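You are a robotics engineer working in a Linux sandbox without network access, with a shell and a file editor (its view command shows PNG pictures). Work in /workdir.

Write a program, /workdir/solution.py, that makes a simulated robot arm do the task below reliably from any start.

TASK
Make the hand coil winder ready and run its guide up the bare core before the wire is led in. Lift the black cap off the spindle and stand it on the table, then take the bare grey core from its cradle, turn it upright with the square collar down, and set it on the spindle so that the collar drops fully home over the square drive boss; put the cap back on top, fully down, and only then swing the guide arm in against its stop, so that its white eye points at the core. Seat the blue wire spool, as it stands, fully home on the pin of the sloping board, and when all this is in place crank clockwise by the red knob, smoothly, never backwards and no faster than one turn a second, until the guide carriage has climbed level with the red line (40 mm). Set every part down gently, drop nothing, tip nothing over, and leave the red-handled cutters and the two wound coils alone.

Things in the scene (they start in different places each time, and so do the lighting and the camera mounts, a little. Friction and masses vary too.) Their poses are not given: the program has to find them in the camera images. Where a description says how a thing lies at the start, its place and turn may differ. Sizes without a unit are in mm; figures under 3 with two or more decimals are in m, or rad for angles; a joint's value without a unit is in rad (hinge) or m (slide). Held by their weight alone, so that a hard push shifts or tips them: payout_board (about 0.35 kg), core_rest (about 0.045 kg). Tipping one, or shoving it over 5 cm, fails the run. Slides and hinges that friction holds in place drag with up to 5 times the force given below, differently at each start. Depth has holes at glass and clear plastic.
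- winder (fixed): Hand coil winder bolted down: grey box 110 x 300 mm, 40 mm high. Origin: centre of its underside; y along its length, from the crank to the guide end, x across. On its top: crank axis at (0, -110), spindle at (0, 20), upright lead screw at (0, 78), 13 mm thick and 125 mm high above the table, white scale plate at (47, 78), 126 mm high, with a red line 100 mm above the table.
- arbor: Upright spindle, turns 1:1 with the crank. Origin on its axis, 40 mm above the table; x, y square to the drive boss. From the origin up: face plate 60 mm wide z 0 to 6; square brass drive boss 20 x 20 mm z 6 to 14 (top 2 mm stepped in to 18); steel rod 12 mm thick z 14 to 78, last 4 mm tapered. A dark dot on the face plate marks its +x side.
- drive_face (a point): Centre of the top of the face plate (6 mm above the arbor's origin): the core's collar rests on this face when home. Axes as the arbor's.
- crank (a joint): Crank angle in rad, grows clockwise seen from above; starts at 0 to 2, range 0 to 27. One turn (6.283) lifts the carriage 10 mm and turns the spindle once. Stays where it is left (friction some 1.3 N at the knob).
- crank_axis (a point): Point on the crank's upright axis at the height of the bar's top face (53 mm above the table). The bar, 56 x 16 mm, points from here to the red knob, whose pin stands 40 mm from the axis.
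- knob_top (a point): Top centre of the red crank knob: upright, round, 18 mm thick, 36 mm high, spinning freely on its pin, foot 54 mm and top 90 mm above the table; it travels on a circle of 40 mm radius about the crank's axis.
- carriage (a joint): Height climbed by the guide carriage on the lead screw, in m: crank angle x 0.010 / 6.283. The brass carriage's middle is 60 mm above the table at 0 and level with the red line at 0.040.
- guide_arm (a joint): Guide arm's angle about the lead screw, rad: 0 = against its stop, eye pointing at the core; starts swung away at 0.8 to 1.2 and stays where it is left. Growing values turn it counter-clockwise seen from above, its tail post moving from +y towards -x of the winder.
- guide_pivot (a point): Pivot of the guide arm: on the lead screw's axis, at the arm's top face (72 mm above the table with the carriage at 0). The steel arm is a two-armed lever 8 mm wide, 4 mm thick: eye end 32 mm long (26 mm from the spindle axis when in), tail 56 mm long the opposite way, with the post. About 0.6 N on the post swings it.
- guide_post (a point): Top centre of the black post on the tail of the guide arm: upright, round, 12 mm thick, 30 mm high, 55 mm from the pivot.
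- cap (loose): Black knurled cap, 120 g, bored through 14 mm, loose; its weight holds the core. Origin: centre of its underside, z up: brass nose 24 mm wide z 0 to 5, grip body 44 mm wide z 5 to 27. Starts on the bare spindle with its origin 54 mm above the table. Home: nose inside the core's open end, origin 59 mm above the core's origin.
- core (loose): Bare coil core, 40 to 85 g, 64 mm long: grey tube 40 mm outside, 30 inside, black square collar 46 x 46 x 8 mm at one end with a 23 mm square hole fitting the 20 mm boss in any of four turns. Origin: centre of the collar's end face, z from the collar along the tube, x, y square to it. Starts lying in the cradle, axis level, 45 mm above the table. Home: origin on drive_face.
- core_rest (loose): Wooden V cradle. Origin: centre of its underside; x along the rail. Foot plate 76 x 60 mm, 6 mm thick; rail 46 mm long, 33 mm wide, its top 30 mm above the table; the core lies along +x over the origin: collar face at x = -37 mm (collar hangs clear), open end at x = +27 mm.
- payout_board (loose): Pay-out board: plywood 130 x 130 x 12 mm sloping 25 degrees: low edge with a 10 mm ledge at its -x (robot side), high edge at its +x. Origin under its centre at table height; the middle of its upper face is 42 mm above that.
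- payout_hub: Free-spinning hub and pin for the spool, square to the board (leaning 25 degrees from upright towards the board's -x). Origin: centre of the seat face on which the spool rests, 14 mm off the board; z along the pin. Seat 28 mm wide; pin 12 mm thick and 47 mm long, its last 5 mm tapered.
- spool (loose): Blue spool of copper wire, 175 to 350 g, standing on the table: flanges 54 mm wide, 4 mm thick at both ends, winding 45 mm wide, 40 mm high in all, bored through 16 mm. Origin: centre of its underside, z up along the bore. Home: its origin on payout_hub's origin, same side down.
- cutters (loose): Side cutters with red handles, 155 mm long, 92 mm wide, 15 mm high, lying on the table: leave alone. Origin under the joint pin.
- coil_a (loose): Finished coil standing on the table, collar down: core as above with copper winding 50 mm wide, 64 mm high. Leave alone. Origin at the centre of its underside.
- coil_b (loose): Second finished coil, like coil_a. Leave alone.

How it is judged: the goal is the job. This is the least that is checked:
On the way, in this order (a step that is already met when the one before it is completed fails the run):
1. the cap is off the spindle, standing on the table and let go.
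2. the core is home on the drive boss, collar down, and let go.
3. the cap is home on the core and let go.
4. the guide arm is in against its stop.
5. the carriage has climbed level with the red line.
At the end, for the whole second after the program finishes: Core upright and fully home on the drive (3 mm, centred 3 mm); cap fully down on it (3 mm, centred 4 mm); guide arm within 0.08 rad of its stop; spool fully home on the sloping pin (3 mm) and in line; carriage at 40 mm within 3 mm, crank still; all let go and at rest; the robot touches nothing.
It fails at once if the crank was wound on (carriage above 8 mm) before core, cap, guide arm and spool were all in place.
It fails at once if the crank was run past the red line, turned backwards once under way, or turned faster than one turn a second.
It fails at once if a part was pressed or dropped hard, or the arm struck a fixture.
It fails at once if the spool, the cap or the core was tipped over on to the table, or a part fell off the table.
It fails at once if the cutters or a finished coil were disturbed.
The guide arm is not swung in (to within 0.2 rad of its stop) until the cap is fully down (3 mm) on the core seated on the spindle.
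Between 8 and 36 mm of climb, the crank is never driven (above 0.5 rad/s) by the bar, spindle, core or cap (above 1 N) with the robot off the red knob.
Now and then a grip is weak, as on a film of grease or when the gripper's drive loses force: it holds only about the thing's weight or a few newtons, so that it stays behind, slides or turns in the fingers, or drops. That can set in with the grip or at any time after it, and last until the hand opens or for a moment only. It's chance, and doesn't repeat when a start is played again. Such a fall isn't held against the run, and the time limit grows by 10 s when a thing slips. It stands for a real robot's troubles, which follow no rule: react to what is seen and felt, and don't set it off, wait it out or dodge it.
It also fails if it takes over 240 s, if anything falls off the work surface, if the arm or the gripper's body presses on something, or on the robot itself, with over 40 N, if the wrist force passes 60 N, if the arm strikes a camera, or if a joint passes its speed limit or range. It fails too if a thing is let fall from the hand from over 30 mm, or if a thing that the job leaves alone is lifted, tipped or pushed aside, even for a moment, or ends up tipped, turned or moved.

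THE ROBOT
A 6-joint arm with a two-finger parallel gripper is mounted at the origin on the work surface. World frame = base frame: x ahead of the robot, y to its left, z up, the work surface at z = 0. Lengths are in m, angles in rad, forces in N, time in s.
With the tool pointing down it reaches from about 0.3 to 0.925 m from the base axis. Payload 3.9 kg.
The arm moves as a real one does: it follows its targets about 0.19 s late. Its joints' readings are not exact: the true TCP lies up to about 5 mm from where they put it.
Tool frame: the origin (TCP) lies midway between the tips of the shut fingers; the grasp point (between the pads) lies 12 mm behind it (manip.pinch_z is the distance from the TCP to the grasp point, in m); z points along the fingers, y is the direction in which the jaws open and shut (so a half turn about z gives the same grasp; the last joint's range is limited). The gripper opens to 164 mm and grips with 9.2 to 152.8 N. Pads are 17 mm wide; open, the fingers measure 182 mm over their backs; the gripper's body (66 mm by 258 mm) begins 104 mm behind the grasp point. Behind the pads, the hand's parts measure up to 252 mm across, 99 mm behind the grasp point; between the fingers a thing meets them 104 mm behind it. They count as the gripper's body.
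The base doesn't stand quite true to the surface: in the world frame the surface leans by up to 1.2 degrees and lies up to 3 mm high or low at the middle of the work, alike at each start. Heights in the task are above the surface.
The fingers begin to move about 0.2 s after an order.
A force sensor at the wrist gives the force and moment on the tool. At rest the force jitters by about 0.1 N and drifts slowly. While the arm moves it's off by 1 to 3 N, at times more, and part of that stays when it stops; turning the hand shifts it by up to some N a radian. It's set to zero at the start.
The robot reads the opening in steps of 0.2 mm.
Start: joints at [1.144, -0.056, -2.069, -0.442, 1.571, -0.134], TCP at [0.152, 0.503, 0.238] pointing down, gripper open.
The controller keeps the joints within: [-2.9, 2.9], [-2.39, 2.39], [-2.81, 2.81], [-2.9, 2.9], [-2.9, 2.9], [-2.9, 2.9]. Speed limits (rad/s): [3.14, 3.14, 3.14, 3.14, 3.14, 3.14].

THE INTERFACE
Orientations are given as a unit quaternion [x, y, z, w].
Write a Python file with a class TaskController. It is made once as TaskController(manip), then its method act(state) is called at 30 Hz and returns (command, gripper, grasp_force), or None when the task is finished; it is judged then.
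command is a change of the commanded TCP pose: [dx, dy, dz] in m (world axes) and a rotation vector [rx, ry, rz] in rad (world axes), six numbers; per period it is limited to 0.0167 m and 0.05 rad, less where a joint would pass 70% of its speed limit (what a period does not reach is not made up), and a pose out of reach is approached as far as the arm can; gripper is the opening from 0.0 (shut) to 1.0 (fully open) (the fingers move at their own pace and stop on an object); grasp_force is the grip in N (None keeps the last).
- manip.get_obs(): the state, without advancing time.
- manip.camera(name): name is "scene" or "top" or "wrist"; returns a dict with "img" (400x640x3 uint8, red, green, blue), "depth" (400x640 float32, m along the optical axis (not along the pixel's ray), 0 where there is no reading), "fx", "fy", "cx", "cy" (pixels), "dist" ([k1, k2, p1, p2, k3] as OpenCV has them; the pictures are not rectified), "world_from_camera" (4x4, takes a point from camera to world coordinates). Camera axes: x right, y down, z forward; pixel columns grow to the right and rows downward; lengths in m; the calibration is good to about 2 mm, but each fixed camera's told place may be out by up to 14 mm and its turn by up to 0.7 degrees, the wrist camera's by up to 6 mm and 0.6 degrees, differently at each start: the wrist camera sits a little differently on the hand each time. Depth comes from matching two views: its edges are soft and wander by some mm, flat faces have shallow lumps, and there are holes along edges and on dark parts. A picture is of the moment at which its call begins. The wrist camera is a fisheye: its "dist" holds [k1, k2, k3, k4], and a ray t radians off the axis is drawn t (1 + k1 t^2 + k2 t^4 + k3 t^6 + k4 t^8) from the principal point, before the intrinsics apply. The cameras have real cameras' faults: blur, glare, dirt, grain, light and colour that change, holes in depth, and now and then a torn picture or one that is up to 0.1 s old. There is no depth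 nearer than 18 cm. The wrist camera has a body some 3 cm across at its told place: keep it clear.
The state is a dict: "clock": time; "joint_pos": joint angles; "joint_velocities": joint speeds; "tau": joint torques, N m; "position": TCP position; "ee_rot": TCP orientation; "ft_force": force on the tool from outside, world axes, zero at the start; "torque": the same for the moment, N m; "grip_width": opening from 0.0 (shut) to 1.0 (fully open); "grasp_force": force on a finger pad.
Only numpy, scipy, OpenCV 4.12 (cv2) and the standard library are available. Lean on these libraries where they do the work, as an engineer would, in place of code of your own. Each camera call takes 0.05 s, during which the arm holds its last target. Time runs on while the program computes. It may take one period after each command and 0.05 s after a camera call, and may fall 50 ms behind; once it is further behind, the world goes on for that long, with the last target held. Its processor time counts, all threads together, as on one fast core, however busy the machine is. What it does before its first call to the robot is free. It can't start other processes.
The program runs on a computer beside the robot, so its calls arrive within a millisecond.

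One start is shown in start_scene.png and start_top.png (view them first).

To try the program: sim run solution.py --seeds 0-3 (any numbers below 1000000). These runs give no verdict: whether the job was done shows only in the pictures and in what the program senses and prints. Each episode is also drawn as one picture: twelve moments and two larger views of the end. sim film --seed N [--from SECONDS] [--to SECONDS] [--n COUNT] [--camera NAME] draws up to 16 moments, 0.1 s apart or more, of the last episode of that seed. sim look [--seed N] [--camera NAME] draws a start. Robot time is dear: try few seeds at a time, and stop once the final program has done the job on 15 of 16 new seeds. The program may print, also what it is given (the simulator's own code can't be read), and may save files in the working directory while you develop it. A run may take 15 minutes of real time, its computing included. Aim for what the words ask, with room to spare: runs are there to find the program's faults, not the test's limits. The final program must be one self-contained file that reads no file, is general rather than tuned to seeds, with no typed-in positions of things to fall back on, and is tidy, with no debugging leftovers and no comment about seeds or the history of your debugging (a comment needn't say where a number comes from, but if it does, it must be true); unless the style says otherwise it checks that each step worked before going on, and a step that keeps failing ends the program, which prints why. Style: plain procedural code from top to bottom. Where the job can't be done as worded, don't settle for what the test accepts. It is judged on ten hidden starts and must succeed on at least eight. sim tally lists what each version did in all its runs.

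View /workdir/start_scene.png

View /workdir/start_top.png

```bash
cd /workdir; ls -la; sim --help; sim run --help; sim look --help; sim film --help; nproc; python3 -c "import numpy, scipy, cv2; print(numpy.__version__, scipy.__version__, cv2.__version__)"; python3 -c "import matplotlib"
```

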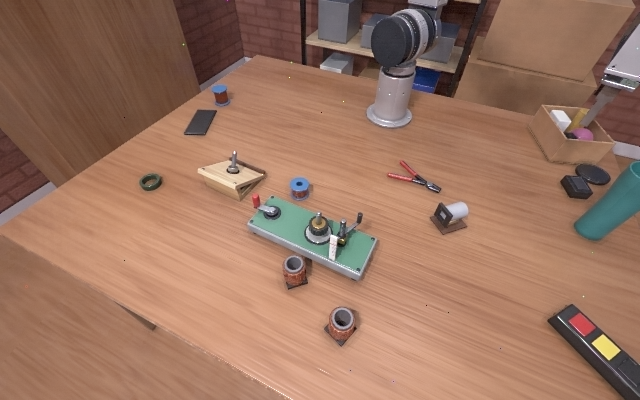

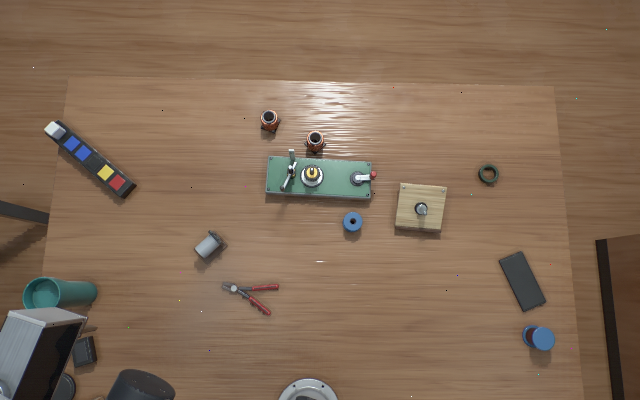

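```text
total 624
drwxr-xr-x  3 agent agent   4096 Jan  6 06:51 .
drwxr-xr-x 23 root  root    4096 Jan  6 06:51 ..
drwxr-xr-x  2 agent agent   4096 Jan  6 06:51 pics
-rw-r--r--  1 agent agent 332788 Jan  1  1970 start_scene.png
-rw-r--r--  1 agent agent 286790 Jan  1  1970 start_top.png
usage: sim [-h] {run,look,film,tally} ...

positional arguments:
  {run,look,film,tally}

options:
  -h, --help            show this help message and exit
usage: sim run [-h] [--seeds SEEDS] [--film] program

positional arguments:
  program

options:
  -h, --help     show this help message and exit
  --seeds SEEDS
  --film
usage: sim look [-h] [--seed SEED] [--camera CAMERA]

options:
  -h, --help       show this help message and exit
  --seed SEED
  --camera CAMERA
usage: sim film [-h] [--seed SEED] [--from START] [--to STOP] [--n N]
                [--camera CAMERA]

options:
  -h, --help       show this help message and exit
  --seed SEED
  --from START
  --to STOP
  --n N
  --camera CAMERA
4
2.3.5 1.16.1 4.12.0
Traceback (most recent call last):
  File "<string>", line 1, in <module>
    import matplotlib
ModuleNotFoundError: No module named 'matplotlib'
```

```bash
cd /workdir; for s in 1 2 3; do sim look --seed $s --camera top; done; sim look --seed 1 --camera wrist; sim look --seed 1; ls pics; sim tally
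```

```text
picture: /workdir/pics/look_1.png
picture: /workdir/pics/look_2.png
picture: /workdir/pics/look_3.png
picture: /workdir/pics/look_4.png
picture: /workdir/pics/look_5.png
look_1.png
look_2.png
look_3.png
look_4.png
look_5.png
no runs yet
```

View /workdir/pics/look_1.png

View /workdir/pics/look_2.png

View /workdir/pics/look_3.png

View /workdir/pics/look_4.png

View /workdir/pics/look_5.png

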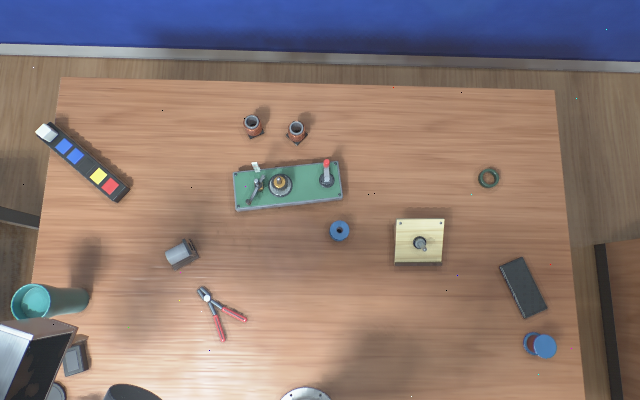

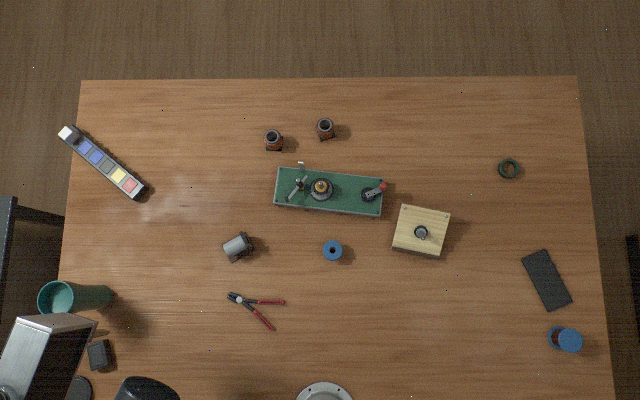

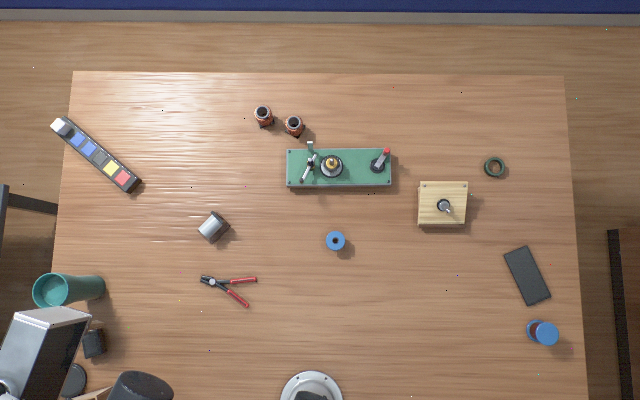

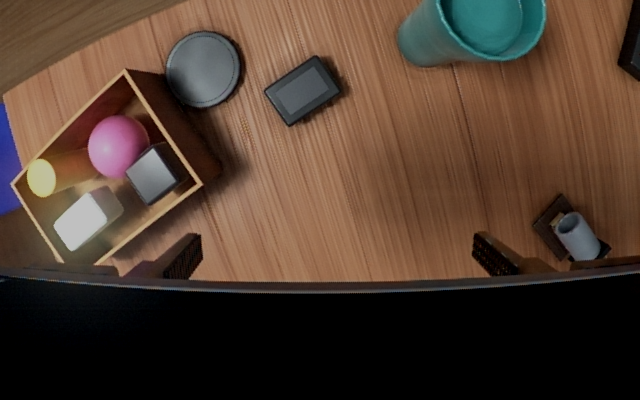

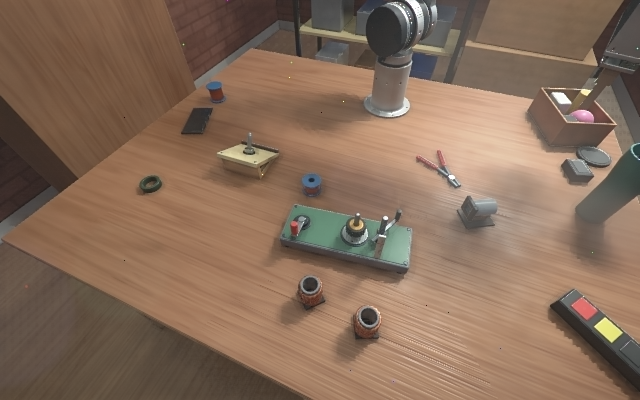

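```bash
mkdir -p /workdir/dev /workdir/data; cd /workdir; cat > dev/probe1.py <<'EOF'
import numpy as np, pickle, time
from scipy.spatial.transform import Rotation as Rot
class TaskController:
    def __init__(s, manip):
        s.m=manip; s.g=s.run(); s.log=[]; s.shots=[]; s.st=None; s.grip=1.0
        print([a for a in dir(manip) if not a.startswith('_')], manip.pinch_z)
    def act(s,st):
        s.st=st
        try: c=next(s.g)
        except StopIteration:
            pickle.dump((s.log,s.shots),open('/workdir/data/p1_%d.pkl'%int(time.time()),'wb')); return None
        s.log.append((dict(st),np.array(c),s.p.copy(),s.R.as_quat(),s.grip))
        return c,s.grip,30
    def shot(s,n,tag):
        st=s.m.get_obs(); s.shots.append((n,tag,dict(st),s.m.camera(n)))
    def move(s,p,R,v=0.25,w=0.9):
        p=np.array(p,float); p0=s.p.copy(); R0=s.R; rv=(R*R0.inv()).as_rotvec()
        T=max(np.linalg.norm(p-p0)/v,np.linalg.norm(rv)/w,0.4)*1.3; n=int(T*30)+1
        for i in range(1,n+1):
            u=i/n; u=u*u*(3-2*u); pn=p0+(p-p0)*u; Rn=Rot.from_rotvec(rv*u)*R0
            c=np.r_[pn-s.p,(Rn*s.R.inv()).as_rotvec()]; s.p=pn; s.R=Rn
            yield c
        for i in range(18): yield np.zeros(6)
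    def run(s):
        s.p=np.array(s.st['position']); s.R=Rot.from_quat(s.st['ee_rot'])
        print(s.st); print(s.R.as_matrix())
        for n in ['top','scene','wrist','top','scene']: s.shot(n,'start')
        T=np.eye(4); T[:3,:3]=s.R.as_matrix(); T[:3,3]=s.p
        for n,_,_,c in s.shots[:3]:
            print(n,{k:v for k,v in c.items() if k not in('img','depth')})
        print(np.linalg.inv(T)@s.shots[2][3]['world_from_camera'])
        R0=s.R
        yield from s.move(s.p+[0,0,.06],R0)
        yield from s.move([.45,.28,.25],R0); s.shot('wrist','a')
        yield from s.move([.58,0,.25],R0); s.shot('wrist','b')
        for g in (0.5,0.25,0.0,1.0):
            s.grip=g
            for i in range(40): yield np.zeros(6)
            s.shot('wrist','g%.2f'%g)
        yield from s.move([.58,0,.17],R0); s.shot('wrist','c')
        yield from s.move([.62,0.04,.18],Rot.from_rotvec([0,0,1.57])*R0); s.shot('wrist','d')
        yield from s.move([.62,0.04,.18],Rot.from_rotvec([0,0,0])*R0); s.shot('wrist','e')
        yield from s.move([.62,0.04,.18],Rot.from_rotvec([0,0,-1.57])*R0); s.shot('wrist','f')
        yield from s.move([.5,-0.28,.2],R0); s.shot('wrist','g')
        yield from s.move([.5,-0.28,.25],Rot.from_rotvec([0,-.44,0])*R0); s.shot('wrist','h')
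        yield from s.move([.5,0.1,.3],Rot.from_rotvec([.7,0,0])*R0); s.shot('wrist','i')
        s.shot('top','end'); s.shot('scene','end')
EOF
time sim run dev/probe1.py --seeds 1
```

```text
seed 1: ran (30.17 s)
  peaks (forces smoothed over 0.04 s; joint_speed as a share of its limit): {'wrist_N': 2.12, 'joint_speed': 0.45}
  printed:
    ['MotionError', 'camera', 'get_obs', 'pinch_z'] 0.0115
    {'clock': 0.0, 'joint_pos': array([ 1.14380074, -0.05598084, -2.06954305, -0.44138061,  1.57079974,
           -0.13419864]), 'joint_velocities': array([-0.0001162 ,  0.00016345, -0.00083186, -0.00095848,  0.0010197 ,
            0.00105958]), 'tau': array([ 7.76810367e-03, -2.64198836e+01,  2.95698777e+01, -7.81345210e+00,
            2.31991667e-02,  1.72982257e-02]), 'position': array([0.1513689 , 0.50227012, 0.23789017]), 'ee_rot': array([ 8.02692545e-01,  5.96392655e-01, -6.07075876e-04,  3.33490782e-04]), 'ft_force': array([0., 0., 0.]), 'torque': array([0.00472653, 0.00315084, 0.00178101]), 'grasp_force': 0.0, 'grip_width': 0.9994392295501645}
    [[ 2.88630865e-01  9.57440281e-01 -5.76807654e-04]
     [ 9.57439471e-01 -2.88631380e-01 -1.25949232e-03]
     [-1.37237347e-03 -1.88730058e-04 -9.99999040e-01]]
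    top {'fx': 428.95, 'fy': 428.95, 'cx': 320.86, 'cy': 199.125, 'dist': array([0., 0., 0., 0., 0.]), 'world_from_camera': array([[ 0.01444372, -0.98102525,  0.19334125,  0.34269194],
           [-0.9994707 , -0.01980212, -0.02581087,  0.01387561],
           [ 0.02914968, -0.19286611, -0.98079201,  1.19968   ],
           [ 0.        ,  0.        ,  0.        ,  1.        ]])}
    scene {'fx': 290.55555555555554, 'fy': 290.55555555555554, 'cx': 319.77777777777777, 'cy': 199.77777777777777, 'dist': array([0., 0., 0., 0., 0.]), 'world_from_camera': array([[-0.39359896,  0.71016635, -0.58373249,  0.99878652],
           [ 0.91912722,  0.29235149, -0.2640753 ,  0.16275959],
           [-0.01688233, -0.64046418, -0.76780246,  0.60750872],
           [ 0.        ,  0.        ,  0.        ,  1.        ]])}
    wrist {'fx': 419.3, 'fy': 419.0, 'cx': 319.5, 'cy': 199.5, 'dist': array([-0.012,  0.   ,  0.   ,  0.   ]), 'world_from_camera': array([[ 9.57644200e-01, -2.80389759e-01, -6.55680582e-02,
             1.58378668e-01],
           [-2.87954032e-01, -9.32684496e-01, -2.17214424e-01,
             5.84004153e-01],
           [-2.49611331e-04,  2.26894720e-01, -9.73919259e-01,
             4.71613765e-01],
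           [ 0.00000000e+00,  0.00000000e+00,  0.00000000e+00,
             1.00000000e+00]])}
    [[ 7.07460136e-04 -9.74229473e-01 -2.25558048e-01  7.99578724e-02]
     [ 9.99999748e-01  7.02741984e-04  1.01206784e-04 -1.69236849e-02]
     [ 5.99104784e-05 -2.25558062e-01  9.74229725e-01 -2.33830353e-01]
     [ 0.00000000e+00  0.00000000e+00  0.00000000e+00  1.00000000e+00]]
seed 1 drawn, picture: /workdir/pics/film_1_1.png
1 run

real	1m31.085s
user	0m0.080s
sys	0m0.042s
```

```bash
cd /workdir; cat > dev/v1.py <<'EOF'
import pickle,glob,cv2,numpy as np
log,shots=pickle.load(open(sorted(glob.glob('data/p1_*'))[0],'rb'))
def dv(d,lo,hi):
    x=cv2.applyColorMap(np.clip((d-lo)/(hi-lo)*255,0,255).astype(np.uint8),cv2.COLORMAP_TURBO); x[d==0]=0; return x
def hz(c):
    d=c['depth']; v,u=np.mgrid[:400,:640]; x=(u-c['cx'])/c['fx']; y=(v-c['cy'])/c['fy']
    if len(c['dist'])==4:
        r=np.hypot(x,y)+1e-9; t=r.copy()
        for i in range(5): t=r/(1+c['dist'][0]*t*t)
        x=x*np.tan(t)/r; y=y*np.tan(t)/r
    P=np.dstack([x*d,y*d,d])@c['world_from_camera'][:3,:3].T+c['world_from_camera'][:3,3]
    o=dv(P[...,2],-.02,.14); o[d==0]=0; return o
ims=[]
for n,tag,st,c in shots:
    im=np.hstack([c['img'][...,::-1],hz(c)]).copy(); cv2.putText(im,n+tag,(5,390),0,.7,(255,255,255),2); ims.append(im)
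cv2.imwrite('pics/a.png',np.vstack(ims[:3])); cv2.imwrite('pics/b.png',np.vstack([ims[i] for i in (5,6,9)])); cv2.imwrite('pics/c.png',np.vstack(ims[11:14])); cv2.imwrite('pics/d.png',np.vstack(ims[14:17]))
EOF
python3 dev/v1.py
```

View /workdir/pics/a.png

View /workdir/pics/b.png

View /workdir/pics/c.png

View /workdir/pics/d.png

View /workdir/pics/film_1_1.png

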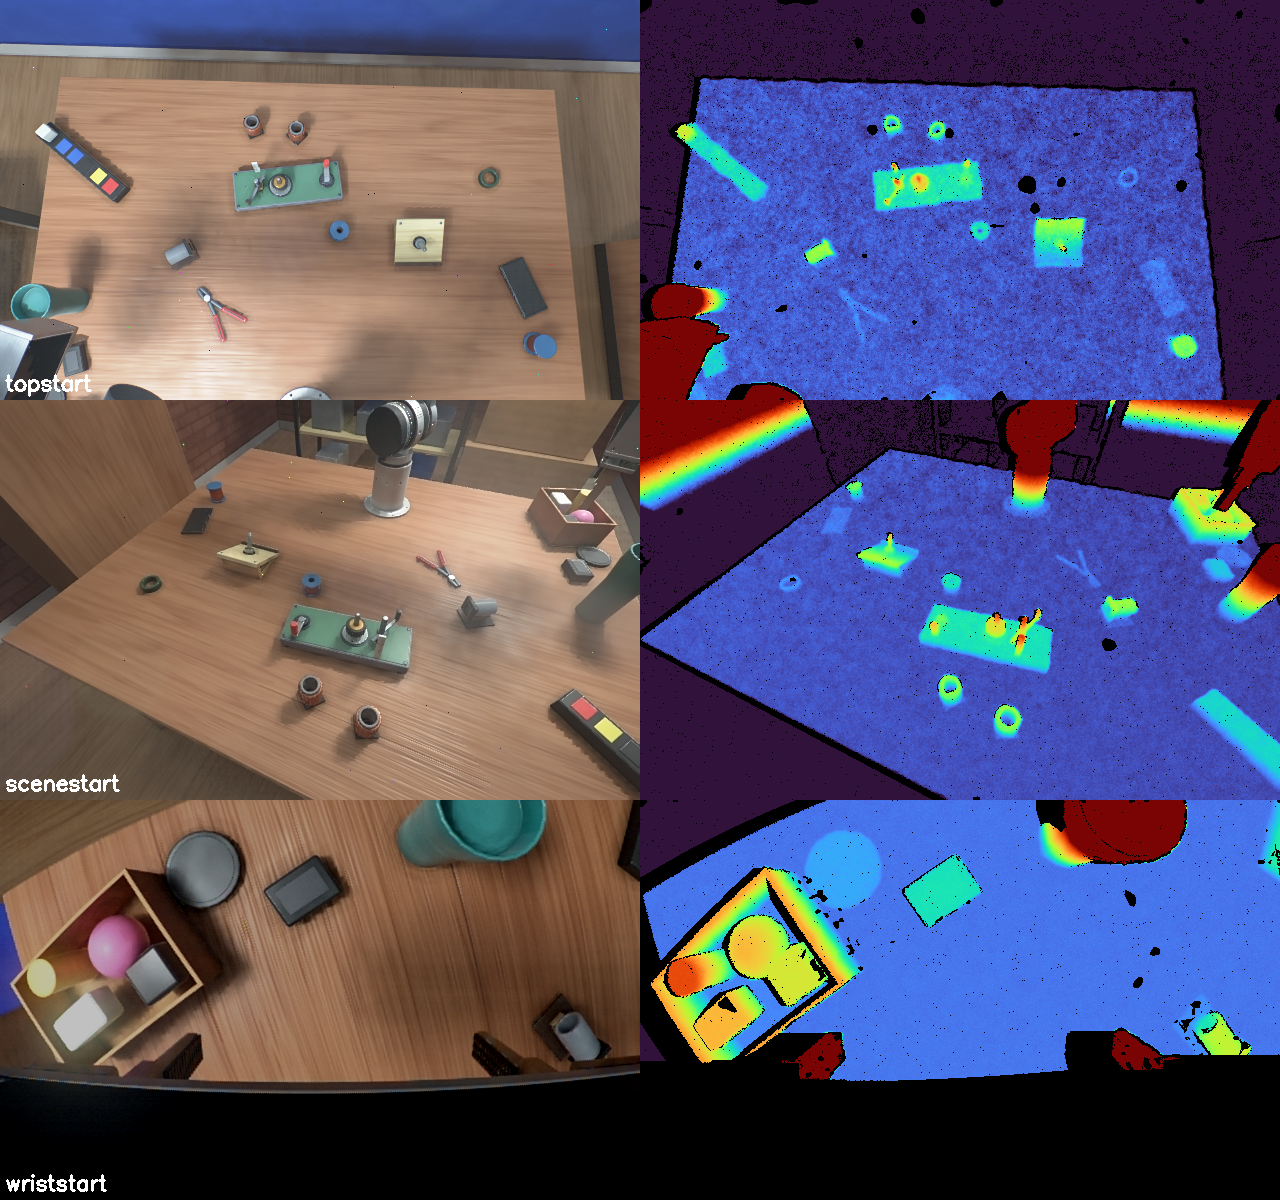

